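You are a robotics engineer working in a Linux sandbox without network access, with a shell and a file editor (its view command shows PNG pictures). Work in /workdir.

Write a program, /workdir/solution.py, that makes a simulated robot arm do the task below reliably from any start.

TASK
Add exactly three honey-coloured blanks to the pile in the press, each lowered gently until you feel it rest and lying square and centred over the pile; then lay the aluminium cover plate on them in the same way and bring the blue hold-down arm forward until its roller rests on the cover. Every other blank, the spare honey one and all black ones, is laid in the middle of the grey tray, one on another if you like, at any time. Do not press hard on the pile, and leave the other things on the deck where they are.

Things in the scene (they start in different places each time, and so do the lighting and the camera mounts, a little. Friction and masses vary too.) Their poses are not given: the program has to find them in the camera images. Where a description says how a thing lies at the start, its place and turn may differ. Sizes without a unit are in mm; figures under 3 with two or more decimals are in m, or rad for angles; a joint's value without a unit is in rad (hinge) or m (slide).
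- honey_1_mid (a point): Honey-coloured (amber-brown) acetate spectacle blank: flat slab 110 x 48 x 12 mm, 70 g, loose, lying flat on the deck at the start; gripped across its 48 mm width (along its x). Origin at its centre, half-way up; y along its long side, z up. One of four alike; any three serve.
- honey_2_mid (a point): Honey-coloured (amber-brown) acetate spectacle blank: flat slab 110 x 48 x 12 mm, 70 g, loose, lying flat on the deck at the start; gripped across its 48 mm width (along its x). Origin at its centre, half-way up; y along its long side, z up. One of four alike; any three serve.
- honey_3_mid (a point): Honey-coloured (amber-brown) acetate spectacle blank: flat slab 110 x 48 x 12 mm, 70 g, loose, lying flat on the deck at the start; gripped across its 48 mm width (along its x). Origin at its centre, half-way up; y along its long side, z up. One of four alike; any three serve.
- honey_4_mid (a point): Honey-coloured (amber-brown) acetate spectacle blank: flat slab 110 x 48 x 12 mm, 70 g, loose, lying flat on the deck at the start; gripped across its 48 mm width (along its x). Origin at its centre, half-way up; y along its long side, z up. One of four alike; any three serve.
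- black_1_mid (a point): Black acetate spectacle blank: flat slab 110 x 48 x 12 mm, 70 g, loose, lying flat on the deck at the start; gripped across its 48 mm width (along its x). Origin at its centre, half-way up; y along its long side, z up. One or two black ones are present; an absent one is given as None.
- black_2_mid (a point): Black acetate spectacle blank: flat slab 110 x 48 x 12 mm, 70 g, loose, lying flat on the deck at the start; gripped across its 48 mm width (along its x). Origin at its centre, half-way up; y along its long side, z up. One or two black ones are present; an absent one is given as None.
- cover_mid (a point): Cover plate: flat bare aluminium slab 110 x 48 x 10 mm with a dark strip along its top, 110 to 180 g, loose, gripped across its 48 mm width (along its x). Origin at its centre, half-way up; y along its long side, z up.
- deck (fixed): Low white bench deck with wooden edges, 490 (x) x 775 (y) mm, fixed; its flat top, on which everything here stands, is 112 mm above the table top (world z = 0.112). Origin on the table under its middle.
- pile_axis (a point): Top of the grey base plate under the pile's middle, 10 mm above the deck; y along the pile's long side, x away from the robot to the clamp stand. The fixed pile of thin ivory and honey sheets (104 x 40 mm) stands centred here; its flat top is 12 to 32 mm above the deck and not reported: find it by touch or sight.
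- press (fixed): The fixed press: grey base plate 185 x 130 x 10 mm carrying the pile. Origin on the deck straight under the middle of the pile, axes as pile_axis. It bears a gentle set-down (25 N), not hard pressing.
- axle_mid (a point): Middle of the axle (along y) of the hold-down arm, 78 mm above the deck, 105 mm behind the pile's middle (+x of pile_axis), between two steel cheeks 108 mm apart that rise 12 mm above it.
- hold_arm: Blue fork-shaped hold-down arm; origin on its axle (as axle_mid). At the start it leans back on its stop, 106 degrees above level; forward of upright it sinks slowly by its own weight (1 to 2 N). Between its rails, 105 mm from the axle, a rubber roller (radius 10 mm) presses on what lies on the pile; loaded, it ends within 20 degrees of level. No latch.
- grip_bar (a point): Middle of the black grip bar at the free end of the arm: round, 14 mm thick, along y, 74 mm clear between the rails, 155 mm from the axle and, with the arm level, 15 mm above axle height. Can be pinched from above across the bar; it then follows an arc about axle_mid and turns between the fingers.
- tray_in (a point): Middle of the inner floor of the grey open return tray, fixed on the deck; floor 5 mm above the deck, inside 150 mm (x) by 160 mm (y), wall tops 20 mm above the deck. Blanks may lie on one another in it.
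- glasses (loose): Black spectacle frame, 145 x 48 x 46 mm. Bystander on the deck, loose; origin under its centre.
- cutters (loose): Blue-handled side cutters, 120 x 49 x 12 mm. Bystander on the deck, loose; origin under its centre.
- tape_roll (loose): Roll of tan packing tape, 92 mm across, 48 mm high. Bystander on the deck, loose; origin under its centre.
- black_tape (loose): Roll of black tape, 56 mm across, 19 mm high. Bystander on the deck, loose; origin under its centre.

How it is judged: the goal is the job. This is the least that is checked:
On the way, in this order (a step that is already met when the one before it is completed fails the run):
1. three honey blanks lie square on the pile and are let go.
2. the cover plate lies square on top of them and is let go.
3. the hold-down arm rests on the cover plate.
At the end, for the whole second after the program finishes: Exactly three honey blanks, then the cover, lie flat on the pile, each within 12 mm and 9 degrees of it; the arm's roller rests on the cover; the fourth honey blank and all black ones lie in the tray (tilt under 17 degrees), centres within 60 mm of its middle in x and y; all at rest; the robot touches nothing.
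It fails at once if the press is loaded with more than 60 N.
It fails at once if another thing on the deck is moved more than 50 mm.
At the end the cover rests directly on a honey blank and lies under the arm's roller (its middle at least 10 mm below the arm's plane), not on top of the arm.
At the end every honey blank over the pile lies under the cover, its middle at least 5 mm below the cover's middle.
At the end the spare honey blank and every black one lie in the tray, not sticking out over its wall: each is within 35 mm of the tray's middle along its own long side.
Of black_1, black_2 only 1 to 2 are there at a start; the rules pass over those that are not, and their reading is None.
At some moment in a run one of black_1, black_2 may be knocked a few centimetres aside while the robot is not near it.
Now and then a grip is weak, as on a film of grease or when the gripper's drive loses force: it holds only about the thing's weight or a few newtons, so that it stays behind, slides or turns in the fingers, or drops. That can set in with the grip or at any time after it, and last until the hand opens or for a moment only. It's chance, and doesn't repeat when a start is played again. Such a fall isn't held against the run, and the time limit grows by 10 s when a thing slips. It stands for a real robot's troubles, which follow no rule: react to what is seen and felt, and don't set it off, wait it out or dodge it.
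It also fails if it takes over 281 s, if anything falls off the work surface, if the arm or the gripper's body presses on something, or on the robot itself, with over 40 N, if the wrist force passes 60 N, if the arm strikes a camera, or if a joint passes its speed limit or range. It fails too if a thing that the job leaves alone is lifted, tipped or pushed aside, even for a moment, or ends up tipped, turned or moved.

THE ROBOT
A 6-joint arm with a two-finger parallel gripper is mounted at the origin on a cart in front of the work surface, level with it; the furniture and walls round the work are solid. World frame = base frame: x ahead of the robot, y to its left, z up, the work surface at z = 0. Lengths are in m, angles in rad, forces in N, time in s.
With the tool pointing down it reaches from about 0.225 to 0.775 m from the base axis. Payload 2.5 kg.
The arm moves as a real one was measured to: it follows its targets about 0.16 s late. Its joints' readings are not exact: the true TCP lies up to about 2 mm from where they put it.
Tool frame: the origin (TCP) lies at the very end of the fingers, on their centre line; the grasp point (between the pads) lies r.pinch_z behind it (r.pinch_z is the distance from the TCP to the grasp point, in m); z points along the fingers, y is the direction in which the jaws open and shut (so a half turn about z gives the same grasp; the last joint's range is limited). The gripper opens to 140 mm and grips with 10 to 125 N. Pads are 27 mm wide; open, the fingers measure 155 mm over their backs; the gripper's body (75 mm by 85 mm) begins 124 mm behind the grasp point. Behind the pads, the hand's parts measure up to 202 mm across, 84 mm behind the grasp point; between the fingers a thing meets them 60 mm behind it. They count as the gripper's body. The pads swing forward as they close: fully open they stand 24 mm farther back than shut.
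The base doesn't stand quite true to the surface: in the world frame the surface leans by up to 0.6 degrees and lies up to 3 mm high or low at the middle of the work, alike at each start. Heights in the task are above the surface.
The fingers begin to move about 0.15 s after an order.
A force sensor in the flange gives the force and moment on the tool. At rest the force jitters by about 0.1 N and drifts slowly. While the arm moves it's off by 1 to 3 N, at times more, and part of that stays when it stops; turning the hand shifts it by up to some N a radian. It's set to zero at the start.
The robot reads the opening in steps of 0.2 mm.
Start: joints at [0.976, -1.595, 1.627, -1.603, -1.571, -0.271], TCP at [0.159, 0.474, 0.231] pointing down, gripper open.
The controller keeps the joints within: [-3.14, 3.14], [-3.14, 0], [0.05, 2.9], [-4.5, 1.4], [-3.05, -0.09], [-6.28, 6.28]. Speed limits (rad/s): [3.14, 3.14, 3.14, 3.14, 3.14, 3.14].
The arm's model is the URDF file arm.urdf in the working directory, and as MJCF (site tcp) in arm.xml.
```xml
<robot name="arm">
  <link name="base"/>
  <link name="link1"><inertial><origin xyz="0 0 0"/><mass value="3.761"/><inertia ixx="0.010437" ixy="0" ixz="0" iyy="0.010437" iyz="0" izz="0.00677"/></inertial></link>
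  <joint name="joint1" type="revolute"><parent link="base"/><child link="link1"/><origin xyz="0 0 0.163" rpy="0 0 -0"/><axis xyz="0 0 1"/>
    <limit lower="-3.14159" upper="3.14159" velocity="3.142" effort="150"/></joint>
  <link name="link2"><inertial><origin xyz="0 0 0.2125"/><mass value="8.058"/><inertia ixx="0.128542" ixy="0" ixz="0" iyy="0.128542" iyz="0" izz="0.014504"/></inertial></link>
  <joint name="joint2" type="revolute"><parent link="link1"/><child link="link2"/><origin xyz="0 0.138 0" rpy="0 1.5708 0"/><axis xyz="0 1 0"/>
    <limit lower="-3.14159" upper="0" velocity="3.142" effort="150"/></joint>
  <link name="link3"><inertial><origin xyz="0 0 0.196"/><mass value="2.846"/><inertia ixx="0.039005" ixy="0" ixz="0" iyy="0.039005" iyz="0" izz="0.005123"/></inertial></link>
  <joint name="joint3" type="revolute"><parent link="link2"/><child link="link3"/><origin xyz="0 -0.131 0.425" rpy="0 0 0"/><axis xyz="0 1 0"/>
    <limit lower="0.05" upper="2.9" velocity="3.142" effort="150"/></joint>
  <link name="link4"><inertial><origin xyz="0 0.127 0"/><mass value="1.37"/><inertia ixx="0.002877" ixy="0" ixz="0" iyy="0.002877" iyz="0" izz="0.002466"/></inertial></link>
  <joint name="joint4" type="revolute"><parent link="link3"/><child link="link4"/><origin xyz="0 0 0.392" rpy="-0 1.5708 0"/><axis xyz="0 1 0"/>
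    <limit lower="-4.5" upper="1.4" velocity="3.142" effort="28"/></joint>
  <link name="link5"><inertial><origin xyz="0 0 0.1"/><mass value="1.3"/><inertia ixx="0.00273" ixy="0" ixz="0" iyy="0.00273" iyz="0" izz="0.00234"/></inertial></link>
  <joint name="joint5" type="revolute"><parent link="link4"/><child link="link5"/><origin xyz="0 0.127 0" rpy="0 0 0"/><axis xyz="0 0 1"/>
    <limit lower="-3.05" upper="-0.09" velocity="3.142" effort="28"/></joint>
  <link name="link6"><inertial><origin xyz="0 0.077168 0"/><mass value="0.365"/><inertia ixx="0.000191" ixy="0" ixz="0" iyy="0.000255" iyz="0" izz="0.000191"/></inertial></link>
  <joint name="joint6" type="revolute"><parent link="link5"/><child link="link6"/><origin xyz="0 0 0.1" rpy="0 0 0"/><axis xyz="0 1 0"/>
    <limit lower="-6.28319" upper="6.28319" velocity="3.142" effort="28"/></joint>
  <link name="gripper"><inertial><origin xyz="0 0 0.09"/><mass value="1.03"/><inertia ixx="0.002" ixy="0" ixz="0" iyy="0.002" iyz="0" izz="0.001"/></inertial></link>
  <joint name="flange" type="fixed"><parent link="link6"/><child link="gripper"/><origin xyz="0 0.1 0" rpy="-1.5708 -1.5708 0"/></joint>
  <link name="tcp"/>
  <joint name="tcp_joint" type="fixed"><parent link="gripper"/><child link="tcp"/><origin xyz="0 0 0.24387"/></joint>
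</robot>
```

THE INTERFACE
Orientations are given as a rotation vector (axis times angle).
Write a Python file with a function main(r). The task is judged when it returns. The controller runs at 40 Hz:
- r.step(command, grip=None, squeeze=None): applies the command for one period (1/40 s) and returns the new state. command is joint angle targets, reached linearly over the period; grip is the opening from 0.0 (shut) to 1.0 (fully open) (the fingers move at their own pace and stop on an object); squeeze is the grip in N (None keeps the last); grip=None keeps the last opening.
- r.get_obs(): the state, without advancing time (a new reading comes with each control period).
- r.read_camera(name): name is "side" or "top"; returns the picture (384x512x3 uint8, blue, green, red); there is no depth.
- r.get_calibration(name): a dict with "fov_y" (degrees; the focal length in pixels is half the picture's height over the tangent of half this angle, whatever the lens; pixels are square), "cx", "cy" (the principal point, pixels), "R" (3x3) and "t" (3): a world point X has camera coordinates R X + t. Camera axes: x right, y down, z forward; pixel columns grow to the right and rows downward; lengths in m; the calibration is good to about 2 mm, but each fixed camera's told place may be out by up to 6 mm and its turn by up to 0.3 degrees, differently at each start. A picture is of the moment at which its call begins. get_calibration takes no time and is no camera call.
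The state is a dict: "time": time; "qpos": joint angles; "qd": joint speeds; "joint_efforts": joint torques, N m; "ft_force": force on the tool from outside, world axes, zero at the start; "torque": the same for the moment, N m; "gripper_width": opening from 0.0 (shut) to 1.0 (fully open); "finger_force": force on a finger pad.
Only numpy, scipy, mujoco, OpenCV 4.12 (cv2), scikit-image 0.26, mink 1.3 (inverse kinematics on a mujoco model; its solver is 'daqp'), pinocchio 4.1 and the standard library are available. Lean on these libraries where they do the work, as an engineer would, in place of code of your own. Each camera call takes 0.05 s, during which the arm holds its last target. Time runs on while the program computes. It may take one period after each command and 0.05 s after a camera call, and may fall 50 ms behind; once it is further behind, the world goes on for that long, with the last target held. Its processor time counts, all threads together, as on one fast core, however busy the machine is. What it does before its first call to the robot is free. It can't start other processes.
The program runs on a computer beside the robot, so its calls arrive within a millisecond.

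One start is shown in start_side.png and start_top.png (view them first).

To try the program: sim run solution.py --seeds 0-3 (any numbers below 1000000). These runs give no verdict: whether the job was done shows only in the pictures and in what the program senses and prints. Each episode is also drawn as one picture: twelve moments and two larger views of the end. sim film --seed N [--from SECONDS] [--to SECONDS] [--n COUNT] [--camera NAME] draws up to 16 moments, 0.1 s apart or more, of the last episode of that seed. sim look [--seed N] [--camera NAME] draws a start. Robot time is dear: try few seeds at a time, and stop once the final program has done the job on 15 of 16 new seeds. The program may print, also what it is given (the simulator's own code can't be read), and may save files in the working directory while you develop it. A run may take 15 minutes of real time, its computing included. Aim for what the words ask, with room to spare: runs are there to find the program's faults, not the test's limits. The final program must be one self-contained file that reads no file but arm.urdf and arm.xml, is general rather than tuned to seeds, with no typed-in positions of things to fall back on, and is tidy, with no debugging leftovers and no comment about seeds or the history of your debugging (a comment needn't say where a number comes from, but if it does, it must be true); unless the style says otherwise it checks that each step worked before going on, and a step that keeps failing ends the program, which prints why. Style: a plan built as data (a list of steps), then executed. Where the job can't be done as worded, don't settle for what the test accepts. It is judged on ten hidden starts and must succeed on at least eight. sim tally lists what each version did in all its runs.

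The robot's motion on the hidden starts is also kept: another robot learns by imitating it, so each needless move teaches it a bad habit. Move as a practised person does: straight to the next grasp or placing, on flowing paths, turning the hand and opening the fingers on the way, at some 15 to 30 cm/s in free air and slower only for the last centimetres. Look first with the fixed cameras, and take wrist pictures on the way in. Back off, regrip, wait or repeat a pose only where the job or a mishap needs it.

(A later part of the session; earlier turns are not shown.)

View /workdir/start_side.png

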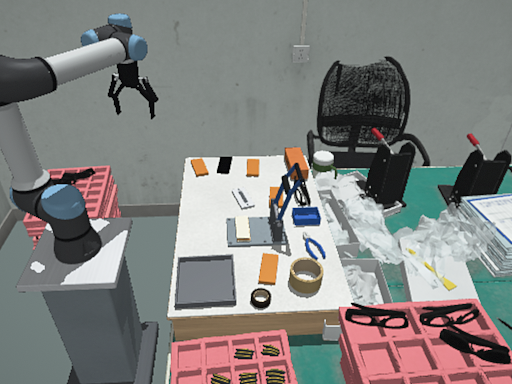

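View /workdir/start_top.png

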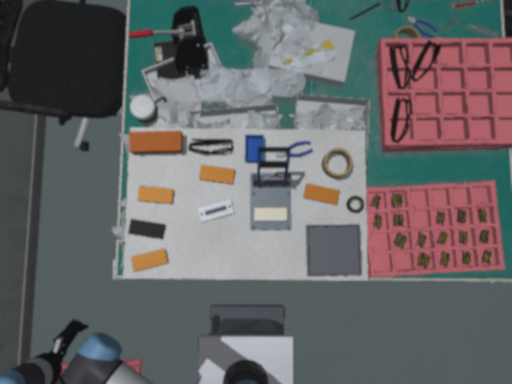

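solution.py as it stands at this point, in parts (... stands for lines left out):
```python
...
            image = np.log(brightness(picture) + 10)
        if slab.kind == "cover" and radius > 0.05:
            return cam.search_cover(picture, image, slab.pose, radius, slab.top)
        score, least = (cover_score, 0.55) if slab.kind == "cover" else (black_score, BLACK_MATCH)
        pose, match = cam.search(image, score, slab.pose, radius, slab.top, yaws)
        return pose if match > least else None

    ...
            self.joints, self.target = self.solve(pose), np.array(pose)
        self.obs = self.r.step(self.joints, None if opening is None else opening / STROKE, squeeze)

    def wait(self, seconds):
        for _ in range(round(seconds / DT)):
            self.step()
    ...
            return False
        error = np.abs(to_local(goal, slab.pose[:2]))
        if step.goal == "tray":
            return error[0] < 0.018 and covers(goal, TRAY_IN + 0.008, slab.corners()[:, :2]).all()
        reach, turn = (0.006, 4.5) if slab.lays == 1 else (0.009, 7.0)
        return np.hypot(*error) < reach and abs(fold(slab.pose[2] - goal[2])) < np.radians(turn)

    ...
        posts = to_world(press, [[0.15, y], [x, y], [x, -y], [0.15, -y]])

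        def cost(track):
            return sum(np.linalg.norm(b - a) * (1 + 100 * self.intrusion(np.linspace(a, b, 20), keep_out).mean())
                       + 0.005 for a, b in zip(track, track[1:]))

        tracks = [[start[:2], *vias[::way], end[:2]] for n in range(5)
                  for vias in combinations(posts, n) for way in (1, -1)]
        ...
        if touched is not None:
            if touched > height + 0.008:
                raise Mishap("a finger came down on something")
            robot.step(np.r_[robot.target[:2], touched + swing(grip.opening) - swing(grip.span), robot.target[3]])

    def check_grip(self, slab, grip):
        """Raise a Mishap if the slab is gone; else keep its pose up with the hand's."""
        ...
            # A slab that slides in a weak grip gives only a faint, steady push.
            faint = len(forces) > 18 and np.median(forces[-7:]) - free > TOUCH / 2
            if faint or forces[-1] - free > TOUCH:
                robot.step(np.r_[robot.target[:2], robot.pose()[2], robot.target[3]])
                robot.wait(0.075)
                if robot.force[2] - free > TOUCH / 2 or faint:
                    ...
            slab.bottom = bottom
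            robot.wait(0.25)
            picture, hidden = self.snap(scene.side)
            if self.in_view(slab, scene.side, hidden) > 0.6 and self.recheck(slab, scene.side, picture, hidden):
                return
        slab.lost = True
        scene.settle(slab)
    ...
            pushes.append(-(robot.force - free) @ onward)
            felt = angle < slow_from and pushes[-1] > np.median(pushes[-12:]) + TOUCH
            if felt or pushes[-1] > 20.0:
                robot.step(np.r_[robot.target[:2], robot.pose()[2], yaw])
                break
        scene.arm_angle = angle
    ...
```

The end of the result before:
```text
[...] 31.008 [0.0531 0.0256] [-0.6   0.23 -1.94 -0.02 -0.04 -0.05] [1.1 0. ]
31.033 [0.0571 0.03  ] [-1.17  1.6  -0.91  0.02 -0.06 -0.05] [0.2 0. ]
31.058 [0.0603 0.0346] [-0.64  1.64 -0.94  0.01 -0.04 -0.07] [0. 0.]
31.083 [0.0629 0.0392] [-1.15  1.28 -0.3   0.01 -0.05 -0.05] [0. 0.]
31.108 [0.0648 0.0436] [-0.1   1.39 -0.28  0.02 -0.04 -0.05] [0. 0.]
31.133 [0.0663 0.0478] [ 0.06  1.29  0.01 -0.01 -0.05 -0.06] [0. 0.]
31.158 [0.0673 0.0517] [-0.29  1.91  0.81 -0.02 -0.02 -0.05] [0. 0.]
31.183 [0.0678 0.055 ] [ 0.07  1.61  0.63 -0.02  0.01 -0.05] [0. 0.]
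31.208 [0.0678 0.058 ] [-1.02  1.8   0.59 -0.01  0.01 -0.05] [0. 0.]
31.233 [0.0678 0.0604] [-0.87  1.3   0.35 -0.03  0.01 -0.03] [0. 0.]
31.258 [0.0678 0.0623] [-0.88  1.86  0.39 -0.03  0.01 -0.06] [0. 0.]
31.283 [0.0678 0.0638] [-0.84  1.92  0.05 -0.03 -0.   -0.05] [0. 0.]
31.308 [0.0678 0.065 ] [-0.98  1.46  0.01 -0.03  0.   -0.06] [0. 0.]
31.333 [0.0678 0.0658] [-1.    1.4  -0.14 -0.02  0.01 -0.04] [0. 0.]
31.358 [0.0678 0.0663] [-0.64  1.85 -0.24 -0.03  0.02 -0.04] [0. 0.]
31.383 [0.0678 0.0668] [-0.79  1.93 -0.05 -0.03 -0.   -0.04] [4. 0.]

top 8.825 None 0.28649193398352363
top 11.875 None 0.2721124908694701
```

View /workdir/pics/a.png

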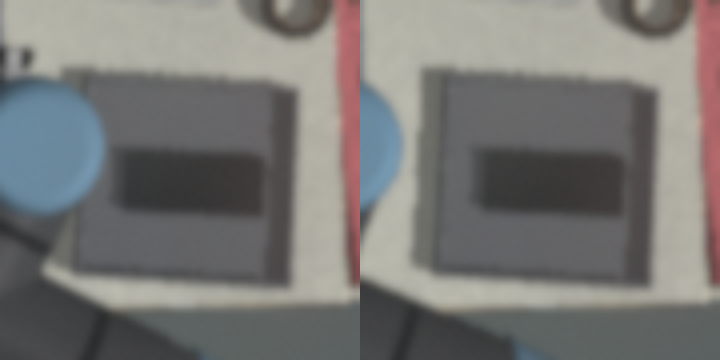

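```bash
cd /workdir; python3 - <<'E'
s=open('solution.py').read()
def rep(a,b):
    global s
    assert s.count(a)==1,(s.count(a),a); s=s.replace(a,b)
rep('''        score, least = (cover_score, 0.55) if slab.kind == "cover" else (black_score, BLACK_MATCH)
''','''        # A black blank that shines is only a little darker than the tray.
        faintest = 0.08 if radius < 0.05 or slab.laid else 0.18
        score, least = (cover_score, 0.55) if slab.kind == "cover" else (black_score, faintest)
''')
rep('''            return error[0] < 0.018 and covers(goal, TRAY_IN + 0.008, slab.corners()[:, :2]).all()
''','''            reach = 0.018 if slab.kind == "black" else 0.030  # the black ones have more to carry
            return error[0] < reach and covers(goal, TRAY_IN + 0.008, slab.corners()[:, :2]).all()
''')
rep('''            return sum(np.linalg.norm(b - a) * (1 + 100 * self.intrusion(np.linspace(a, b, 20), keep_out).mean())
                       + 0.005 for a, b in zip(track, track[1:]))
''','''            legs = [np.linspace(a, b, 20) for a, b in zip(track, track[1:])]
            return sum(np.linalg.norm(leg[-1] - leg[0]) * (1 + 100 * self.intrusion(leg, keep_out).mean())
                       + 0.005 for leg in legs)
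''')
rep('''            robot.step(np.r_[robot.target[:2], touched + swing(grip.opening) - swing(grip.span), robot.target[3]])
''','''            robot.hold_at(touched + swing(grip.opening) - swing(grip.span))
''')
rep("robot.step(np.r_[robot.target[:2], robot.pose()[2], robot.target[3]])","robot.hold_at(robot.pose()[2])")
rep("robot.step(np.r_[robot.target[:2], robot.pose()[2], yaw])","robot.hold_at(robot.pose()[2])")
rep('''    def wait(self''','''    def hold_at(self, height):
        self.step(np.r_[self.target[:2], height, self.target[3]])

    def wait(self''')
rep('''            if self.in_view(slab, scene.side, hidden) > 0.6 and self.recheck(slab, scene.side, picture, hidden):
''','''            visible = self.in_view(slab, scene.side, hidden) > 0.6
            if visible and self.recheck(slab, scene.side, picture, hidden):
''')
open('solution.py','w').write(s)
E
awk 'length>110{print FNR": "$0}' solution.py; sed -n 1,600p solution.py | cut -c1-125 | head -c 29000
```

```bash
cd /workdir; sed -n '/^class Job/,/def close_press/p' solution.py
```

```text
954:                 touching = other is slab or covers(other.pose, SLAB, to_world(slab.pose, grid(SLAB, 5, 12))).any()
"""Load the press with three honey blanks and the cover, close it, and clear the rest to the tray.

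The scene is measured in the top camera's picture, and all poses (x, y, yaw) are kept as that
camera sees them; the cap on the robot's wrist ties this frame to the arm. A thing's yaw is the
direction of its x axis, along which it is gripped. Heights are measured from the deck.
"""
from contextlib import suppress
from dataclasses import dataclass
from functools import partial
from itertools import combinations

import cv2
import mink
import mujoco
import numpy as np
from scipy.ndimage import gaussian_filter, gaussian_filter1d, map_coordinates
from scipy.optimize import linprog

cv2.setNumThreads(1)

# The things.
DECK_Z, DECK = 0.112, np.array([0.490, 0.775])
SLAB = np.array([0.048, 0.110])
THICKNESS = {"honey": 0.012, "black": 0.012, "cover": 0.010}
STRIP, DOT_Y = np.array([0.013, 0.068]), 0.046  # the dark marks on the cover
PILE, PILE_LOWEST, PILE_HIGHEST = np.array([0.040, 0.104]), 0.012, 0.032
PLATE, PLATE_X, PLATE_TOP = np.array([0.185, 0.130]), 0.045, 0.010
STAND, STAND_X, STAND_TOP = np.array([0.036, 0.124]), 0.105, 0.090
TRAY_IN, TRAY_OUT = np.array([0.150, 0.160]), np.array([0.156, 0.166])
TRAY_FLOOR, TRAY_WALL = 0.005, 0.020
CLUTTER_TOP = 0.050
AXLE = np.array([0.105, 0.078])  # behind the pile's middle, above the deck
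BAR, BAR_WIDTH, RAIL_Y = np.array([0.155, 0.015]), 0.014, 0.041  # along and above the arm
ROLLER_AT, ROLLER_DROP = 0.105, 0.018  # from the axle; from the arm's plane to its underside
LEAN = np.radians(106)

# The robot.
DT, STROKE = 0.025, 0.140
SURFACE = np.array([0.1148, -0.0035, 0.0034])  # the deck's z = a + b x + c y, measured by touch
SWING = ([0.0, 0.048, 0.070, 0.087, 0.110, 0.140], [0.0, 0.0015, 0.0042, 0.0072, 0.013, 0.024])
CAP_HEIGHT = 0.394  # of the wrist's blue cap above the TCP
SPEED, ACCEL, TURN_RATE, CREEP = 0.28, 0.7, 1.3, 0.009
TIP_GAP = 0.003  # the fingertips stay this far above the underside of a gripped slab
SQUEEZE, LIGHT_SQUEEZE = 25.0, 10.0
SAG = 0.012  # how much lower a slab may hang after a weak grip
TOUCH, BUMP = 2.0, 12.0
# The hand passes the press's stand in front of this x or outside this |y|.
KEEP_OUT, KEEP_OUT_TURNED = (0.020, 0.135), (0.005, 0.175)
TRIES = 8
HONEY_MATCH, BLACK_MATCH, COVER_MATCH = 0.62, 0.33, 0.95  # the least scores that count
STRAY_PIXELS = 12  # more honey colour than this outside the stack means that a blank is askew


class Mishap(Exception):
    """A step went wrong in a way that another try may put right."""


class Displaced(Mishap):
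    """A slab is not where it was."""


class Failure(Exception):
    """The job cannot go on."""


# ---------------------------------------------------------------------------------- geometry

def rotation(yaw):
    c, s = np.cos(yaw), np.sin(yaw)
    return np.array([[c, -s], [s, c]])


def to_world(pose, points):
    return np.asarray(points) @ rotation(pose[2]).T + pose[:2]


def to_local(pose, points):
    return (np.asarray(points) - pose[:2]) @ rotation(pose[2])


def moved(pose, x=0.0, y=0.0):
    return np.r_[to_world(pose, [x, y]), pose[2]]


def fold(angle):
    """The same angle up to half turns, within a quarter turn of zero."""
    return (angle + np.pi / 2) % np.pi - np.pi / 2


def grid(size, nx, ny):
    x, y = np.meshgrid(np.linspace(-0.5, 0.5, nx), np.linspace(-0.5, 0.5, ny))
    return np.c_[x.ravel(), y.ravel()] * size


def at_height(points, height):
    return np.c_[points, np.broadcast_to(DECK_Z + height, len(points))]


def box_corners(pose, size, bottom, top):
    outline = to_world(pose, grid(size, 2, 2))
    return np.vstack([at_height(outline, bottom), at_height(outline, top)])


def covers(pose, size, points):
    return np.all(np.abs(to_local(pose, points)) <= np.asarray(size) / 2, axis=-1)


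def on_arm(angle, along, above=0.0):
    """Where a point of the hold-down arm is: x in the press's frame, and height."""
    c, s = np.cos(angle), np.sin(angle)
    return AXLE[0] - along * c + above * s, AXLE[1] + along * s + above * c


def smoothstep(u):
    u = np.clip(u, 0.0, 1.0)
    return u * u * (3 - 2 * u)


# ------------------------------------------------------------------------------------ vision

class Camera:
    """A fixed camera: projection, and the fitting of rectangles to its pictures."""

    def __init__(self, r, name):
        self.r, self.name = r, name
        cal = r.get_calibration(name)
        self.focal = 192 / np.tan(np.radians(cal["fov_y"]) / 2)
        self.K = np.array([[self.focal, 0, cal["cx"]], [0, self.focal, cal["cy"]], [0, 0, 1]])
        self.R = np.array(cal["R"])
        self.centre = -self.R.T @ np.array(cal["t"])
        self.tray_level = None  # the tray's brightness, against which black is judged
        self.deck_warmth = None  # the tint of the light, against which honey is judged
        self.clutter = {}

    def picture(self):
        return self.r.read_camera(self.name).astype(np.float32)

    def project(self, points):
        p = (points - self.centre) @ (self.K @ self.R).T
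        return p[..., :2] / p[..., 2:]

    def sample(self, image, points):
        p = self.project(points)
        return map_coordinates(image, [p[..., 1], p[..., 0]], order=1, mode="nearest")

    def outline(self, mask, corners, margin=0):
        """Paint the convex outline of some points into a mask."""
        hull = cv2.convexHull(np.round(self.project(corners) * 8).astype(np.int32))
        cv2.fillConvexPoly(mask, hull, 1, shift=3)
        if margin:
            cv2.polylines(mask, [hull], True, 1, 2 * margin, shift=3)
        return mask

    def plan_view(self, image, pose, z, cells, cell):
        """The level plane z, resampled about a pose: rows along its x, columns along its y."""
        ax, ay = np.c_[rotation(pose[2]).T * cell, [0, 0]]
        origin = np.r_[pose[:2], z] - cells * (ax + ay) - self.centre
        warp = self.K @ self.R @ np.c_[ay, ax, origin]
        return cv2.warpPerspective(image, warp, (2 * cells + 1,) * 2,
                                   flags=cv2.INTER_LINEAR | cv2.WARP_INVERSE_MAP)

    def search(self, *args, **kwargs):
        return self.candidates(*args, **kwargs)[0]

    def candidates(self, image, score, near, radius, height, yaws, extent=0.075, cell=0.002, count=1):
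        """The best few separate poses within radius of near, each with its score.

        score(mean) rates all places at once; mean(size, x, y) is the image's mean over a
        rectangle at that offset from each place.
        """
        n, pad = int(radius / cell), int(extent / cell) + 2
        offsets = np.arange(-n, n + 1) * cell
        distance = np.hypot(offsets[:, None], offsets)
        cost = np.where(distance > radius, np.inf, 0.02 * distance / radius)
        peaks, apart = [], int(0.045 / cell)
        for yaw in yaws:
            pose = np.r_[near[:2], yaw]
            table = cv2.integral(self.plan_view(image, pose, DECK_Z + height, n + pad, cell))

            def mean(size, x=0.0, y=0.0):
                h, w = (2 * round((s / cell - 1) / 2) + 1 for s in size)
                i, j = pad + round(x / cell) - h // 2, pad + round(y / cell) - w // 2
                corner = lambda a, b: table[a:a + 2 * n + 1, b:b + 2 * n + 1]
                return (corner(i + h, j + w) - corner(i, j + w)
                        - corner(i + h, j) + corner(i, j)) / (h * w)

            rating = score(mean) - cost
            for _ in range(count):
                i, j = np.unravel_index(np.argmax(rating), rating.shape)
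                peaks.append((moved(pose, offsets[i], offsets[j]), rating[i, j]))
                rating[max(i - apart, 0):i + apart, max(j - apart, 0):j + apart] = -np.inf
        best = []
        for pose, match in sorted(peaks, key=lambda peak: -peak[1]):
            if len(best) < count and all(np.linalg.norm(pose[:2] - p[:2]) > 0.045 for p, _ in best):
                best.append((pose, match))
        return best

    def search_cover(self, picture, image, near, radius, height):
        """The pose at which the cover's marks best match the picture, or None."""
        x, y = np.meshgrid(np.arange(-20, 21) * 0.001, np.arange(-52, 53) * 0.001)
        marks = (abs(x) <= STRIP[0] / 2) & (abs(y) <= STRIP[1] / 2) | (np.hypot(x, abs(y) - DOT_Y) < 0.0036)
        pattern = np.ravel(np.gradient(-gaussian_filter(marks.astype(float), 2.8)))
        light = np.log(brightness(picture) + 10)
        best, best_pose = COVER_MATCH, None
        for pose, score in self.candidates(image, cover_score, near, radius, height,
                                           turns(90, 6)[1:], count=6):
            pose = self.fit_slab(picture, "cover", pose, height)
            seen = self.sample(light, at_height(to_world(pose, np.c_[x.ravel(), y.ravel()]), height))
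            slopes = np.ravel(np.gradient(seen.reshape(x.shape)))
            match = slopes @ pattern / (np.linalg.norm(slopes) * np.linalg.norm(pattern) + 1e-9)
            if match + 0.25 * score > best:
                best, best_pose = match + 0.25 * score, pose
        return best_pose

    def fit_edges(self, image, pose, rectangles, hidden=None):
        """Refine a pose on the edges of rectangles: (size, x, height, +1 if brighter inside)."""
        spots, normals, heights, signs = [], [], [], []
        for size, x, height, sign in rectangles:
            for normal in np.array([[1, 0], [-1, 0], [0, 1], [0, -1]]):
                length = size @ np.abs(normal[::-1])
                for s in np.linspace(-1, 1, max(2, int(length / 0.004))) * (length / 2 - 0.005):
                    spots.append([x, 0] + normal * size / 2 + s * normal[::-1])
                    normals.append(normal), heights.append(height), signs.append(sign)
        spots, normals, signs = np.array(spots), np.array(normals), np.array(signs)
        across = np.arange(-6, 7) * 0.001
        lines = spots[:, None] + normals[:, None] * across[:, None]
        z = np.broadcast_to(DECK_Z + np.array(heights)[:, None, None], lines.shape[:2] + (1,))
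        lever = spots[:, 0] * normals[:, 1] - spots[:, 1] * normals[:, 0]
        jacobian = np.c_[normals, lever / 0.05]
        for _ in range(5):
            points = np.concatenate([to_world(pose, lines), z], axis=2)
            fall = np.maximum(-np.diff(self.sample(image, points)) * signs[:, None], 0) + 1e-6
            shift = fall ** 2 @ (across[1:] - 0.0005) / np.sum(fall ** 2, axis=1)
            weight = np.minimum(fall.sum(axis=1) / np.percentile(fall.sum(axis=1), 70), 1) ** 2
            if hidden is not None:
                weight *= self.sample(hidden, points).max(axis=1) == 0
            weight /= 1 + (shift / 0.003) ** 2
            weighted = jacobian.T * weight
            dx, dy, turn = np.linalg.solve(weighted @ jacobian + 0.3 * np.eye(3), weighted @ shift)
            pose = moved(pose, dx, dy) + [0, 0, turn / 0.05]
        return np.r_[pose[:2], fold(pose[2])]

    def colour_mask(self, picture, kind):
        """How surely each pixel has the colour of a honey or a black blank, from 0 to 1."""
        if kind == "black":
            return np.clip((0.9 - brightness(picture) / self.tray_level) / 0.5, 0, 1)
        return np.clip((warmth(picture) - self.deck_warmth - 0.11) / 0.16, 0, 1)

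    def fit_slab(self, picture, kind, pose, top, hidden=None):
        if kind == "cover":
            return self.fit_edges(brightness(picture), pose, [(STRIP, 0, top, -1)], hidden)
        image = picture[..., 2] - picture[..., 0] if kind == "honey" else -brightness(picture)
        edges = (self.silhouette(pose, top), 0, top - THICKNESS[kind] / 2, 1)
        return self.fit_edges(image, pose, [edges], hidden)

    def silhouette(self, pose, top):
        """A blank's apparent size at half its height: a slanting view adds its side faces."""
        slant = np.abs(to_local(pose, self.centre[:2])) / (self.centre[2] - DECK_Z - top)
        return SLAB + slant * THICKNESS["honey"]


def brightness(picture):
    return np.maximum(np.maximum(picture[..., 0], picture[..., 1]), picture[..., 2])


def warmth(picture):
    """Positive for amber, negative for blue, and much the same in sun and shade."""
    blue, red = picture[..., 0], picture[..., 2]
    return (red - blue) / (red + blue + 20)


def grow(mask, pixels):
    return cv2.dilate(mask.astype(np.uint8), np.ones((2 * pixels + 1,) * 2, np.uint8)) > 0


def blank_mask():
    return np.zeros((384, 512), np.uint8)


def turns(limit, step):
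    return np.radians(np.arange(-limit, limit + step / 2, step))


def borders(mean, size, offset, width, x=0.0):
    """Means over the four bands that run at an offset outside a rectangle's sides."""
    a, b = size / 2 + offset
    return np.array([mean((width, size[1] * 0.8), x + a), mean((width, size[1] * 0.8), x - a),
                     mean((size[0] * 0.8, width), x, b), mean((size[0] * 0.8, width), x, -b)])


def contrasts(mean, size, offset=0.006, width=0.006, x=0.0):
    """How much brighter a rectangle is inside than outside, at each of its four sides."""
    return borders(mean, size, -offset, width, x) - borders(mean, size, offset, width, x)


def honey_score(mean):
    """On the colour mask: filled, and with nothing of the colour along its sides."""
    outside = borders(mean, SLAB, 0.008, 0.006)
    return mean(SLAB) - outside[:2].max(axis=0) - outside[2:].min(axis=0)


def black_score(mean):
    """On log brightness: darker all over than its surroundings, even where it shines."""
    inside = np.max([mean((0.010, 0.024), x, y) for x, y in grid(np.array([0.024, 0.072]), 3, 4)], axis=0)
    step = borders(mean, SLAB, 0.006, 0.004) - inside
    return np.minimum(step[:2].min(axis=0), step[2:].mean(axis=0))


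def cover_score(mean):
    """On log brightness: a grey strip between two dots, in even, lighter surroundings."""
    def pair(size, x, y):
        return np.array([mean(size, x, y), mean(size, x, -y)])

    thirds = (-0.022, 0.0, 0.022)
    strip = np.array([mean((0.010, 0.018), 0, y) for y in thirds])
    flanks = np.array([[mean((0.010, 0.018), x, y) for y in thirds] for x in (-0.016, 0.016)])
    depth = flanks.min(axis=0) - strip
    tips, dots = pair((0.006, 0.006), 0, 0.028), pair((0.006, 0.006), 0, DOT_Y)
    gaps = pair((0.006, 0.002), 0, 0.040)
    beside = np.minimum(*(pair((0.006, 0.010), x, DOT_Y) for x in (-0.012, 0.012)))
    ends = (np.minimum(gaps - tips, 0.4).min(axis=0) + 2 * np.minimum(beside - dots, 0.15).min(axis=0)
            + 3 * np.minimum(gaps - dots, 0.05).min(axis=0))
    too_black = np.maximum(depth.max(axis=0) - 0.9, 0)
    return np.minimum(depth, 0.45).mean(axis=0) + ends - 0.5 * flanks.std(axis=(0, 1)) - too_black


def pile_score(mean):
    plate = -contrasts(mean, PLATE, x=PLATE_X)[1:]
    return contrasts(mean, PILE, 0.005).min(axis=0) + plate.mean(axis=0)


def tray_score(mean):
    floor = np.array([mean(TRAY_IN / 3, x, y) for x, y in grid(TRAY_IN * 2 / 3, 3, 3)])
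    return 1 - floor.max(axis=0) - contrasts(mean, TRAY_OUT, 0.008, 0.012).mean(axis=0)


# ------------------------------------------------------------------------------------- scene

@dataclass(eq=False)
class Slab:
    kind: str
    pose: np.ndarray
    home: np.ndarray = None  # where it lay at the start
    bottom: float = 0.0
    laid: bool = False  # set down at its goal by touch
    unseen: bool = False  # not seen since it was laid
    in_way: bool = False  # it must come off the stack again
    lost: bool = False  # its pose is only a guess
    unsure: bool = False  # it has fallen on something, so its height is only reckoned
    droop: float = 0.0  # how far its lowest corner lies below its middle
    lays: int = 0
    misses: int = 0  # grips in a row that closed on nothing

    def __post_init__(self):
        self.home = self.pose

    @property
    def top(self):
        return self.bottom + THICKNESS[self.kind]

    def corners(self):
        return box_corners(self.pose, SLAB, self.bottom, self.top)


class Scene:
    """What lies where, measured from the first pictures and kept up to date."""

    def __init__(self, r):
        self.top, self.side = Camera(r, "top"), Camera(r, "side")
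        above, aside = self.top.picture(), self.side.picture()
        self.pile_top, self.pile_felt = (PILE_LOWEST + PILE_HIGHEST) / 2, False
        self.arm_angle = LEAN
        self.slabs = []
        self.find_fixtures(above)
        floor = at_height(to_world(self.tray, grid(TRAY_IN * 0.6, 7, 7)), TRAY_FLOOR)
        deck = at_height(to_world(self.deck, grid(DECK, 20, 30)), 0)
        for cam, picture in ((self.top, above), (self.side, aside)):
            cam.deck_warmth = float(np.median(cam.sample(warmth(picture), deck)))
            cam.tray_level = float(np.percentile(cam.sample(brightness(picture), floor), 75))
        self.find_slabs(above)
        self.align_side_camera(aside)
        self.pile_top = self.see_pile_top(aside)
        self.note_clutter(self.top, above)
        self.note_clutter(self.side, aside)

    def find_fixtures(self, picture):
        cam, light = self.top, brightness(picture)
        deck_score = lambda mean: contrasts(mean, DECK, 0.012, 0.018).mean(axis=0)
        ahead = np.array([0.5, 0.0])  # the middle of the arm's reach
        self.deck, _ = cam.search(light, deck_score, ahead, 0.25, 0, [0.0], 0.42, 0.006)
        spots = at_height(to_world(self.deck, grid(DECK, 30, 40)), 0)
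        self.white = np.percentile(cam.sample(light, spots), 70)
        light = np.where(self.deck_mask(0), light / np.float32(self.white), np.float32(1))

        pose, score = cam.search(light, pile_score, self.deck, 0.36, self.pile_top,
                                 turns(24, 4), 0.15, 0.003)
        if score < 0.15:
            raise Failure("the press is not in sight")
        self.press = cam.fit_edges(light, pose, [(PILE, 0, self.pile_top, 1)])
        plate = cam.fit_edges(light, self.press, [(PLATE, PLATE_X, PLATE_TOP, -1)],
                              self.stand_mask(cam))
        self.press[2] = (self.press[2] + plate[2]) / 2

        light = np.where(self.press_mask(cam), np.float32(1), np.maximum(light, np.float32(0.5)))
        pose, score = cam.search(light, tray_score, self.deck, 0.42, TRAY_WALL, turns(24, 4),
                                 0.10, 0.004)
        if score < 0.15:
            raise Failure("the tray is not in sight")
        self.tray = cam.fit_edges(light, pose, [(TRAY_OUT, 0, TRAY_WALL, -1)])

    def find_slabs(self, picture):
        cam = self.top
        taken = (self.fixture_mask(cam) > 0) | (self.deck_mask(0.01) == 0)
        honey, light = cam.colour_mask(picture, "honey") * ~taken, self.plain_image(picture, taken)
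        for kind, image, score, least, counts in (("honey", honey, honey_score, HONEY_MATCH, [4]),
                                                  ("black", light, black_score, BLACK_MATCH, [1, 2])):
            found = cam.candidates(image, score, self.deck, 0.43, THICKNESS[kind], turns(90, 7.5)[1:],
                                   cell=0.003, count=max(counts))
            self.slabs += [Slab(kind, cam.fit_slab(picture, kind, pose, THICKNESS[kind]))
                           for pose, match in found if match > least]
            if len(self.of_kind(kind)) not in counts:
                raise Failure(f"only {len(self.of_kind(kind))} {kind} blanks are in sight")
        pose = cam.search_cover(picture, light, self.deck, 0.42, THICKNESS["cover"])
        if pose is None:
            raise Failure("the cover is not in sight")
        self.slabs.append(Slab("cover", pose))

    def plain_image(self, picture, ignored):
        """Log brightness from above, with coloured things and an ignored part made deck-white."""
        light = brightness(picture)
        coloured = np.abs(warmth(picture) - self.top.deck_warmth) > 0.22
        light[(coloured & (light > 0.4 * self.white)) | ignored] = self.white
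        return np.log(light + 10)

    def align_side_camera(self, picture):
        """Shift the side camera so that it sees the honey blanks where the top camera does."""
        cam, hidden = self.side, self.stand_mask(self.side)
        mask, shifts = cam.colour_mask(picture, "honey") * 2 - 1, []
        mask[hidden > 0] = 0
        for slab in self.of_kind("honey"):
            size = cam.silhouette(slab.pose, slab.top)
            pose, _ = cam.search(mask, lambda mean: mean(size), slab.pose, 0.03, slab.top / 2,
                                 [slab.pose[2]])
            shifts.append(cam.fit_slab(picture, "honey", pose, slab.top, hidden) - slab.pose)
        cam.centre[:2] -= np.median(shifts, axis=0)[:2]

    def see_pile_top(self, picture):
        """A first guess at the pile's height, from where the side camera sees its ivory top."""
        def contrast(height):
            def level(y):
                band = to_world(moved(self.press, 0, y), grid(np.array([0.026, 0.003]), 7, 2))
                return self.side.sample(picture[..., 0], at_height(band, height)).mean()
            return sum(level(end * 0.048) - level(end * 0.056) for end in (-1, 1))

        return max(np.linspace(PILE_LOWEST, PILE_HIGHEST, 21), key=contrast)

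    def note_clutter(self, cam, picture):
        """Remember what else has the colour of a blank, and where the bystanders are."""
        slabs = blank_mask()
        for slab in self.slabs:
            cam.outline(slabs, slab.corners(), 2)
        for kind in ("honey", "black"):
            mask = (cam.colour_mask(picture, kind) > 0.5) & (slabs == 0)
            cam.clutter[kind] = grow(mask, 1).astype(np.uint8)
        if cam is self.top:
            things = (picture.min(axis=2) < 0.5 * self.white) & (slabs == 0)
            things &= self.fixture_mask(cam) == 0
            things &= self.deck_mask(-0.02) > 0
            self.bystanders = things.astype(np.float32)

    def of_kind(self, kind):
        return [s for s in self.slabs if s.kind == kind]

    def arm_points(self, angle, along, above, y):
        x, height = on_arm(angle, along, above)
        return at_height(to_world(self.press, np.c_[x, y]), height)

    def stand_mask(self, cam):
        """The part of a picture taken up by the press's stand and its hold-down arm."""
        stand = box_corners(moved(self.press, STAND_X), STAND, 0, STAND_TOP)
        along, above, y = (a.ravel() for a in np.meshgrid([0, 0.165], [-0.018, 0.022], [-0.048, 0.048]))
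        mask = cam.outline(blank_mask(), stand, 1)
        return cam.outline(mask, self.arm_points(self.arm_angle, along, above, y), 1)

    def deck_mask(self, margin):
        return self.top.outline(blank_mask(), box_corners(self.deck, DECK + margin, 0, 0))

    def press_mask(self, cam):
        plate = box_corners(moved(self.press, PLATE_X), PLATE, 0, PLATE_TOP)
        return cam.outline(self.stand_mask(cam), plate, 1)

    def fixture_mask(self, cam):
        return cam.outline(self.press_mask(cam), box_corners(self.tray, TRAY_OUT, 0, TRAY_WALL), 1)

    def heights(self, points, without=None, bystanders=True):
        """The height of whatever lies at each point."""
        layers = [covers(moved(self.press, PLATE_X), PLATE, points) * PLATE_TOP,
                  covers(self.press, PILE, points) * self.pile_top,
                  np.where(covers(self.tray, TRAY_IN, points), TRAY_FLOOR,
                           covers(self.tray, TRAY_OUT + 0.002, points) * TRAY_WALL)]
        layers += [covers(s.pose, SLAB, points) * s.top for s in self.slabs if s is not without]
        if bystanders:
            seen = self.top.sample(self.bystanders, at_height(points, 0.01))
            layers.append((seen > 0.5) * CLUTTER_TOP)
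        return np.max(layers, axis=0)

    def settle(self, slab):
        """Reckon the height and lean at which a slab has come to rest on what is beneath it."""
        spots = grid(SLAB - 0.004, 12, 28)
        ground = self.heights(to_world(slab.pose, spots), slab, bystanders=False)
        plane = np.c_[np.ones(len(spots)), spots]
        slab.bottom, *slope = linprog([1, 0, 0], A_ub=-plane, b_ub=-ground, bounds=(None, None)).x
        slab.droop = min(np.abs(slope) @ SLAB / 2, slab.bottom)

    def stack(self, goal):
        """The slabs laid at a goal, from the bottom up."""
        slabs = [s for s in self.slabs if s.laid and covers(goal, SLAB, s.pose[:2])]
        return sorted(slabs, key=lambda s: s.top)

    def locate(self, slab, cam, picture, hidden, radius, turn):
        """A slab's pose near its last one, or None if it is not there."""
        yaws = slab.pose[2] + turns(turn, 6)
        pose = None
        if slab.kind != "cover":
            pose = self.search_by_colour(slab, cam, picture, hidden, radius, yaws)
        if pose is None and slab.kind != "honey":
            pose = self.search_by_contrast(slab, cam, picture, radius, yaws)
        return None if pose is None else cam.fit_slab(picture, slab.kind, pose, slab.top, hidden)

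    def search_by_contrast(self, slab, cam, picture, radius, yaws):
        if cam is self.top:
            ignored = grow(self.bystanders, 2) | (self.stand_mask(cam) > 0)
            for other in self.of_kind("black"):
                if other is not slab and np.linalg.norm(other.pose[:2] - slab.pose[:2]) > 0.025:
                    ignored |= cam.outline(blank_mask(), other.corners(), 1) > 0
            image = self.plain_image(picture, ignored)
        else:
            image = np.log(brightness(picture) + 10)
        if slab.kind == "cover" and radius > 0.05:
            return cam.search_cover(picture, image, slab.pose, radius, slab.top)
        # A black blank that shines is only a little darker than the tray.
        faintest = 0.08 if radius < 0.05 or slab.laid else 0.18
        score, least = (cover_score, 0.55) if slab.kind == "cover" else (black_score, faintest)
        pose, match = cam.search(image, score, slab.pose, radius, slab.top, yaws)
        return pose if match > least else None

    def search_by_colour(self, slab, cam, picture, hidden, radius, yaws):
        """A blank's colour counts fully only where nothing else accounts for it."""
        stack, others = blank_mask(), cam.clutter[slab.kind].copy()
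        for other in self.slabs:
            if other is slab:
                continue
            if other.laid and other.bottom > slab.bottom + 0.006:
                hidden = cam.outline(hidden.copy(), other.corners(), 1)
            elif other.kind == slab.kind:
                stacked = np.linalg.norm(other.pose[:2] - slab.pose[:2]) < 0.025
                cam.outline(stack if stacked else others, other.corners())
        votes = cam.colour_mask(picture, slab.kind) * 2 - 1
        votes = np.minimum(votes, np.where(stack, 0.5, np.where(others, 0, 1)).astype(np.float32))
        votes[hidden > 0] = 0
        size = cam.silhouette(slab.pose, slab.top) - 0.005
        pose, score = cam.search(votes, lambda mean: mean(size), slab.pose, radius,
                                 slab.top - THICKNESS[slab.kind] / 2, yaws)
        return pose if score > 0.15 else None

    def sticking_out(self, cam, picture, hidden):
        """The number of honey-coloured pixels about the pile that no slab accounts for."""
        near = cam.outline(blank_mask(), box_corners(self.press, SLAB + 0.07, PLATE_TOP, 0.06))
        known = hidden | cam.clutter["honey"]
        for slab in self.slabs:
            cam.outline(known, slab.corners(), 2 if cam is self.top else 3)
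        return np.count_nonzero((cam.colour_mask(picture, "honey") > 0.9) & (near > known))

    def see_arm_angle(self, picture, hidden):
        """The hold-down arm's angle, from its blue rails in the side camera's picture."""
        mask = np.clip(-warmth(picture) / 0.3, 0, 1) * (hidden == 0)
        along, y = (a.ravel() for a in np.meshgrid(np.linspace(0.03, 0.14, 23), [-RAIL_Y, RAIL_Y]))
        angles = np.radians(np.arange(-30, 110))
        scores = [self.side.sample(mask, self.arm_points(a, along, 0.0, y)).mean() for a in angles]
        scores = gaussian_filter1d(scores, 2.0)
        return angles[np.argmax(scores)] if scores.max() > 0.2 else None


# ------------------------------------------------------------------------------------- robot

def flowing_path(waypoints, end_speed):
    """Poses (x, y, height, yaw), one a period, past waypoints whose corners are rounded.

    The first and last legs keep a straight stretch, during which the hand does not turn.
    """
    yaw0, yaw1 = waypoints[0][3], waypoints[-1][3]
    corners = [np.array(waypoints[0][:3])]
    for point in waypoints[1:]:
        if np.linalg.norm(point[:3] - corners[-1]) > 1e-4:
            corners.append(np.array(point[:3]))
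    if len(corners) == 1:
        return np.array(waypoints[-1:])
    corners = np.array(corners)
    legs = np.diff(corners, axis=0)
    lengths = np.linalg.norm(legs, axis=1)
```

```text
class Job:
    def __init__(self, r):
        self.robot = Robot(r)
        self.scene = Scene(r)
        self.plan = make_plan(self.scene, self.robot.target)
        self.sightings = []  # the offset from the arm's frame to the scene's, seen at the cap
        self.landings = []  # its x, seen at slabs that the fingers have centred and laid
        self.laid_offset = None  # its x as used for the last such slab
        self.finished = set()

    def run(self):
        """Always do the first step not yet done, so that work found undone is done again."""
        actions = {"lay": self.lay, "close the press": self.close_press,
                   "look over the work": self.look_over}
        while step := self.next_step():
            step.tries += 1
            if step.tries > TRIES:
                raise Failure(f"'{step}' failed {TRIES} times")
            try:
                actions[step.action](step)
            except Mishap as mishap:
                print(f"{self.robot.obs['time']:.1f} s, {step}: {mishap}")

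    def next_step(self):
        return next((step for step in self.plan if not self.done(step)), None)

    def goal_pose(self, step):
        return self.scene.tray if step.goal == "tray" else self.scene.press

    def done(self, step):
        if step.action != "lay":
            return step in self.finished
        slab, goal = step.slab, self.goal_pose(step)
        if not slab.laid or slab.lost or slab.in_way:
            return False
        error = np.abs(to_local(goal, slab.pose[:2]))
        if step.goal == "tray":
            reach = 0.018 if slab.kind == "black" else 0.030  # the black ones have more to carry
            return error[0] < reach and covers(goal, TRAY_IN + 0.008, slab.corners()[:, :2]).all()
        reach, turn = (0.006, 4.5) if slab.lays == 1 else (0.009, 7.0)
        return np.hypot(*error) < reach and abs(fold(slab.pose[2] - goal[2])) < np.radians(turn)

    # Looking.

    def hidden(self, cam):
        return self.robot.mask(cam) | self.scene.stand_mask(cam)

    def in_view(self, slab, cam, hidden):
        """The share of a slab that a camera can see."""
        spots = at_height(to_world(slab.pose, grid(SLAB + 0.016, 4, 8)), slab.top)
        return np.mean(cam.sample(hidden, spots) == 0)

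    def snap(self, cam):
        """A picture, and the mask of what is hidden in it."""
        robot = self.robot
        robot.obs = robot.r.get_obs()
        picture = cam.picture()
        if cam is self.scene.top and (sighting := robot.sight_cap(cam, picture)) is not None:
            self.sightings.append(sighting)
        return picture, self.hidden(cam)

    def camera_offset(self):
        # A camera's error in turn tells more at the deck than at the cap, which is nearer to it.
        x, y = 1.15 * np.median(self.sightings, axis=0)
        return np.array([np.median([x] + 2 * self.landings), y])

    def recheck(self, slab, cam, picture, hidden):
        """Compare a slab with a picture; True if it is near enough to where it was."""
        from_above = cam is self.scene.top
        if covers(self.scene.tray, TRAY_IN, slab.pose[:2]):
            allowed, turn = np.array([0.014, 0.028]), 18
        else:
            allowed, turn = np.array([0.007, 0.007 if from_above else 0.012]), 6
        pose = self.scene.locate(slab, cam, picture, hidden, allowed[1] + 0.010, turn + 6)
        fresh, slab.unseen = slab.unseen, False
        if (pose is None or np.any(np.abs(pose[:2] - slab.pose[:2]) > allowed)
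                or abs(fold(pose[2] - slab.pose[2])) > np.radians(turn)):
            slab.lost = True
            return False
        if from_above and slab.laid:
            if fresh and self.laid_offset is not None and abs(pose[0] - slab.pose[0]) < 0.007:
                self.landings.append(self.laid_offset + pose[0] - slab.pose[0])
            slab.pose = pose
        self.check_beneath(slab, cam, picture, hidden)
        return not slab.in_way

    def check_beneath(self, slab, cam, picture, hidden):
        """Mark the top slab in the press for taking off if a blank sticks out from under it."""
        stack = self.scene.stack(self.scene.press)
        if len(stack) > 1 and slab is stack[-1]:
            slab.in_way |= self.scene.sticking_out(cam, picture, hidden) > STRAY_PIXELS

    def lookout(self, path, ahead):
        """A watch for a path that checks the slab last laid, and a black one lying at its end.

        A black blank may be knocked aside, so it is seen just before the arm comes in the way.
        """
        robot, scene = self.robot, self.scene
        far = np.linalg.norm(path[-1, :2] - path[0, :2]) > 0.1
        waiting = [ahead] if far and ahead and ahead.kind == "black" else []

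        def watch(progress):
            if not 0.2 < progress < 0.9:
                return
            due = [s for s in scene.slabs if s.unseen]
            if waiting and np.linalg.norm(robot.target[:2] - path[-1, :2]) < 0.25:
                if self.in_view(ahead, scene.top, robot.mask(scene.top, robot.joints)) < 0.85:
                    due.append(ahead)
            if not due:
                return
            for cam in (scene.top, scene.side) if progress > 0.6 else (scene.top,):
                hidden = self.hidden(cam)
                if seen := [s for s in due if self.in_view(s, cam, hidden) > (0.85 if s.unseen else 0.7)]:
                    picture, hidden = self.snap(cam)
                    waiting[:] = [s for s in waiting if s not in seen]
                    for slab in seen:
                        if not self.recheck(slab, cam, picture, hidden):
                            raise Displaced(f"a {slab.kind} slab is not where it should be")
                    return

        return watch

    def find(self, slab):
        """Search for a lost slab with the top camera, moving the arm out of the way if need be."""
        scene, cam = self.scene, self.scene.top
        for radius, shown in ((0.15, 0.07), (0.22, 0.12), (0.45, 0.16)):
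            self.uncover(slab, shown)
            picture, hidden = self.snap(cam)
            pose = scene.locate(slab, cam, picture, hidden, radius, 90)
            if pose is None:
                continue
            shift = np.linalg.norm(pose[:2] - slab.pose[:2])
            slab.pose = pose
            if shift > 0.012 or not slab.laid:
                scene.settle(slab)
                slab.unsure |= slab.bottom > 0.001
            slab.pose = cam.fit_slab(picture, slab.kind, pose, slab.top, hidden)
            if shift < radius - 0.01 and self.in_view(slab, cam, self.robot.mask(cam)) > 0.8:
                slab.lost = slab.unseen = False
                break
        else:
            raise Mishap(f"cannot see the {slab.kind} slab")
        self.check_beneath(slab, cam, picture, hidden)
        # In falling it may have struck the top of a stack.
        for goal in (scene.press, scene.tray):
            for other in scene.stack(goal)[-1:]:
                touching = other is slab or covers(other.pose, SLAB, to_world(slab.pose, grid(SLAB, 5, 12))).any()
                if not touching and self.in_view(other, cam, hidden) > 0.85:
                    self.recheck(other, cam, picture, hidden)

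    def uncover(self, slab, radius):
        """Make the shortest move that shows the top camera the deck about a slab."""
        robot, scene = self.robot, self.scene
        area = at_height(slab.pose[:2] + grid(2 * radius + 0.04, 7, 7), slab.top)
        blocked = lambda joints: np.mean(scene.top.sample(robot.mask(scene.top, joints), area) > 0)
        if blocked(robot.obs["qpos"]) < 0.03:
            return
        height = max(robot.target[2], 0.07)
        options = []
        for distance in (0.12, 0.18, 0.26):
            for bearing in np.radians(np.arange(0, 360, 30)):
                xy = robot.target[:2] + distance * rotation(bearing)[:, 0]
                if 0.30 < np.linalg.norm(xy) < 0.72 and xy[0] > 0.2 and self.intrusion(xy) == 0:
                    pose = np.r_[xy, max(height, self.clear_height([xy, xy])), robot.target[3]]
                    options.append((distance + 2 * blocked(robot.solve(pose, 3)), pose))
        pose = min(options, key=lambda option: option[0])[1]
        robot.follow(self.route(pose))
        robot.wait(0.2)

    # Moving.

    def intrusion(self, points, keep_out=KEEP_OUT):
        """How deep points lie in the room that the hand must leave about the press's stand."""
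        x, y = to_local(self.scene.press, points).T
        return np.maximum(np.minimum(x - keep_out[0], keep_out[1] - np.abs(y)), 0)

    def clear_height(self, track, held=None):
        """A height at which the hand and its load pass over everything along a track."""
        line = np.vstack([np.linspace(a, b, 25) for a, b in zip(track, track[1:])])
        swept = (line[:, None] + grid(np.array([0.11, 0.13]), 9, 9)).reshape(-1, 2)
        clear = max(self.scene.heights(swept, held).max() + 0.028, 0.055)
        return clear + (held.droop if held else 0.0)

    def route(self, end, held=None, end_speed=0.0):
        """The path up, round the press's stand, and down to a pose."""
        start, press = self.robot.target, self.scene.press
        turned = max(abs(fold(p[3] - press[2])) for p in (start, end)) > np.radians(40)
        keep_out = KEEP_OUT_TURNED if turned else KEEP_OUT
        x, y = keep_out[0] - 0.015, keep_out[1] + 0.010
        posts = to_world(press, [[0.15, y], [x, y], [x, -y], [0.15, -y]])

        def cost(track):
            legs = [np.linspace(a, b, 20) for a, b in zip(track, track[1:])]
            return sum(np.linalg.norm(leg[-1] - leg[0]) * (1 + 100 * self.intrusion(leg, keep_out).mean())
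                       + 0.005 for leg in legs)

        tracks = [[start[:2], *vias[::way], end[:2]] for n in range(5)
                  for vias in combinations(posts, n) for way in (1, -1)]
        track = min(tracks, key=cost)
        clear = self.clear_height(track, held)
        if covers(moved(press, 0.14), (0.17, 0.14), start[:2]) and start[2] > 0.15:
            clear = on_arm(LEAN, *BAR)[1] + 0.04  # the hand is over the raised hold-down arm
        if np.linalg.norm(end[:2] - start[:2]) < 0.008 and end[2] < start[2] - 0.015:
            return flowing_path([start, np.r_[end[:2], (start[2] + end[2]) / 2, 0], end], end_speed)
        rise, fall = (max(clear, z + 0.035 * (z < clear - 0.015)) for z in (start[2], end[2]))
        run = np.r_[0, np.cumsum(np.linalg.norm(np.diff(track, axis=0), axis=1))]
        heights = np.interp(run, [0, run[-1] + 1e-9], [rise, fall])
        waypoints = [np.r_[p, h, 0] for p, h in zip(track, heights)]
        return flowing_path([start, *waypoints, end], end_speed)

    def hand_pose(self, pose, grip):
        """The hand's (x, y, yaw) when it holds a slab that has a pose."""
        return moved(np.r_[pose[:2], self.hand_yaw((pose + grip.turn)[2])], 0, -grip.aside)

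    def hand_yaw(self, yaw):
        """Of the two equal hand yaws, the one nearer to the present."""
        return self.robot.target[3] + fold(yaw - self.robot.target[3])

    def approach(self, path, opening, target=None):
        """Fly with an empty hand, easing in the latest camera offset on the way."""
        robot, lookout = self.robot, self.lookout(path, target)

        def watch(progress):
            if self.sightings and 0.15 < progress < 0.9:
                robot.offset += np.clip(self.camera_offset() - robot.offset, -0.0006, 0.0006)
            lookout(progress)

        robot.follow(path, watch, opening)

    # Laying a slab.

    def lay(self, step):
        slab, scene = step.slab, self.scene
        if not slab.lost and not slab.laid:
            picture, hidden = self.snap(scene.top)
            if self.in_view(slab, scene.top, hidden) > 0.7:
                self.recheck(slab, scene.top, picture, hidden)
        if slab.lost:
            self.find(slab)
            if self.next_step() is not step:
                return
        # One blank cannot be told from another in a stack, so a stack at fault is taken down.
        beneath = [s for s in scene.stack(scene.press) if s is not slab]
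        take_off = slab.laid and step.goal == "press" and bool(beneath)
        slab.unsure |= take_off
        grip = self.choose_grip(slab)
        self.pick(slab, grip)
        if take_off:
            beneath[-1].lost, slab.in_way = True, False
        origin, bottom = slab.pose, slab.bottom
        try:
            if take_off or not self.deliver(slab, grip, self.goal_pose(step)):
                self.place(slab, grip, slab.home, look=False)
        except Mishap:
            self.recover(slab, grip, origin, bottom)
            raise

    def deliver(self, slab, grip, goal):
        """Lay the held slab at its goal; False if something there must be put right first."""
        try:
            self.place(slab, grip, goal)
        except Displaced as mishap:
            print(f"putting the {slab.kind} slab back, as {mishap}")
            return False
        slab.laid = slab.unseen = True
        slab.lays += 1
        return True

    def choose_grip(self, slab):
        """The grip that best keeps the fingers clear of the slab's neighbours."""
        def cost(grip):
            hand = self.hand_pose(slab.pose, grip)
            total = 2.0 * grip.by_ends + 20 * abs(grip.aside) - 10 * (grip.opening - grip.span)
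            for margin, weight in ((0.001, 10), (0.005, 1)):
                inner, outer = grip.span / 2 + 0.002, grip.opening / 2 + 0.008 + margin
                sweep = grid(np.array([outer - inner, 0.027 + 2 * margin]), 10, 8) + [(inner + outer) / 2, 0]
                ground = self.scene.heights(to_world(hand, np.vstack([sweep, -sweep])), slab)
                total += weight * np.sqrt(np.mean(ground > slab.bottom + TIP_GAP))
            knuckles = to_world(hand, grid(np.array([grip.opening + 0.08, 0.09]), 9, 5))
            return total + 20 * np.mean(covers(moved(self.scene.press, 0.135), (0.09, 0.11), knuckles))

        across = [Grip(False, aside, opening) for opening in (0.074, 0.066, 0.058)
                  for aside in (0, 0.008, -0.008, 0.016, -0.016, 0.026, -0.026)]
        ends = [Grip(True, aside, opening) for opening in (0.128, 0.120) for aside in (0, 0.008, -0.008)]
        return min(across + ends, key=cost)

    def pick(self, slab, grip):
        robot = self.robot
        x, y, yaw = self.hand_pose(slab.pose, grip)
        pose = np.array([x, y, max(slab.bottom - 0.005 * slab.misses, 0) + grip.height, yaw])
        try:
            if slab.unsure:
                self.approach(self.route(pose + [0, 0, 0.024, 0], None, 2 * CREEP), grip.opening, slab)
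                self.feel_for_grip(pose[2], grip)
            else:
                self.approach(self.route(pose), grip.opening, slab)
        except Mishap:
            if np.linalg.norm(robot.target[:2] - pose[:2]) < 0.03:
                slab.lost = slab.unsure = True
            raise
        robot.wait(0.05)
        width = robot.grip(LIGHT_SQUEEZE if slab.unsure else SQUEEZE)
        slab.laid = False
        snagged = np.linalg.norm((robot.force - robot.calm)[:2]) > BUMP
        if snagged or abs(width - grip.span) > 0.004:
            slab.lost = slab.unsure = True
            slab.misses += width < grip.span / 2
            self.let_go(grip.opening)
            raise Mishap("a finger is caught" if snagged else f"the fingers closed to {width * 1000:.0f} mm")
        slab.misses = 0
        if slab.unsure:
            robot.step(squeeze=SQUEEZE)
            robot.wait(0.25)

    def feel_for_grip(self, height, grip):
        """Lower the open fingers to a height; if they touch, leave them room to swing shut."""
        robot = self.robot
        touched = self.feel_down(height, 1.6 * CREEP)
        if touched is not None:
            if touched > height + 0.008:
                raise Mishap("a finger came down on something")
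            robot.hold_at(touched + swing(grip.opening) - swing(grip.span))

    def check_grip(self, slab, grip):
        """Raise a Mishap if the slab is gone; else keep its pose up with the hand's."""
        robot = self.robot
        if robot.width < grip.span - 0.006:
            raise Mishap("it slipped from the fingers")
        grip.firm &= robot.obs["finger_force"] > SQUEEZE / 2
        slab.pose = moved(robot.pose()[[0, 1, 3]], 0, grip.aside) - grip.turn

    def place(self, slab, grip, goal, look=True):
        """Carry the held slab to a goal, lower it until it is felt to rest, and let go."""
        robot, scene = self.robot, self.scene
        check = partial(self.check_grip, slab, grip)
        rest = scene.heights(to_world(goal, grid(SLAB * 0.6, 3, 7)), slab, bystanders=False).max()
        lowest = highest = rest
        if unknown := goal is scene.press and not scene.pile_felt:
            lowest += PILE_LOWEST - scene.pile_top
            highest += min(PILE_HIGHEST - scene.pile_top, 0.007)
        if slab.unsure:
            highest += slab.droop + 0.006
        x, y, yaw = self.hand_pose(goal, grip)
        end = np.array([x, y, highest + grip.height + 0.004, yaw])
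        path = self.route(end, slab, CREEP)
        beneath = scene.stack(goal)
        lookout = self.lookout(path, beneath[-1] if beneath else None)
        sagging = False

        def watch(progress):
            nonlocal sagging
            check()
            if not grip.firm and not sagging and progress < 0.85:
                sagging, descent = True, path[len(path) // 2:, 2]
                descent += SAG * np.clip(1 - (descent - end[2]) / 0.035, 0, 1)
            if look:
                lookout(progress)

        robot.follow(path, watch)
        touched = self.feel_down(lowest + grip.height - TIP_GAP, CREEP, check)
        if touched is None and grip.firm:
            touched = self.feel_down(grip.height - TIP_GAP, CREEP, check)
        firm = grip.firm and not slab.unsure and touched is not None
        check()
        self.let_go(min(grip.opening, grip.span + 0.020))

        # Only a firm, square grip tells the height truly: else the slab may have slid or turned.
        surprise = touched - grip.height - rest if firm else 0.0
        slab.bottom, slab.droop, slab.unsure = rest + surprise, 0.0, False
        self.laid_offset = None if grip.by_ends else robot.offset[0]
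        if unknown and firm:
            scene.pile_top, scene.pile_felt = scene.pile_top + surprise, True
            for other in beneath:
                other.bottom += surprise
        elif abs(surprise) > 0.006:
            slab.lost = True
            print(f"the {slab.kind} slab rests {surprise * 1000:+.0f} mm from where expected")

    def feel_down(self, lowest, speed, check=None):
        """Creep down until something is touched and return the hand's height there, or None."""
        robot = self.robot
        forces = [robot.calm[2]] * 4
        while robot.target[2] > lowest:
            robot.step(robot.target - [0, 0, speed * DT, 0])
            if check:
                check()
            forces.append(robot.force[2])
            free = np.median(forces[:-1][-30:])
            # A slab that slides in a weak grip gives only a faint, steady push.
            faint = len(forces) > 18 and np.median(forces[-7:]) - free > TOUCH / 2
            if faint or forces[-1] - free > TOUCH:
                robot.hold_at(robot.pose()[2])
                robot.wait(0.075)
                if robot.force[2] - free > TOUCH / 2 or faint:
                    return robot.pose()[2]
        return None

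    def let_go(self, opening):
        robot = self.robot
        robot.step(opening=opening)
        robot.wait(0.15)

    def recover(self, slab, grip, origin, bottom):
        """After a mishap on the way: set down what is still held, and see if it stayed behind."""
        robot, scene = self.robot, self.scene
        if robot.width > grip.span - 0.006:
            with suppress(Mishap):
                self.feel_down(grip.height - TIP_GAP, 1.6 * CREEP, partial(self.check_grip, slab, grip))
        self.let_go(grip.opening)
        if np.linalg.norm(slab.pose[:2] - origin[:2]) < 0.005:
            slab.bottom = bottom
            robot.wait(0.25)
            picture, hidden = self.snap(scene.side)
            visible = self.in_view(slab, scene.side, hidden) > 0.6
            if visible and self.recheck(slab, scene.side, picture, hidden):
                return
        slab.lost = True
        scene.settle(slab)

    # Closing the press.

    def bar_pose(self, angle, yaw):
        """The hand's pose with the grip bar between its pads."""
        x, height = on_arm(angle, *BAR)
        return np.r_[to_world(self.scene.press, [x, 0]), height - 0.015, yaw]

    def close_press(self, step):
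```

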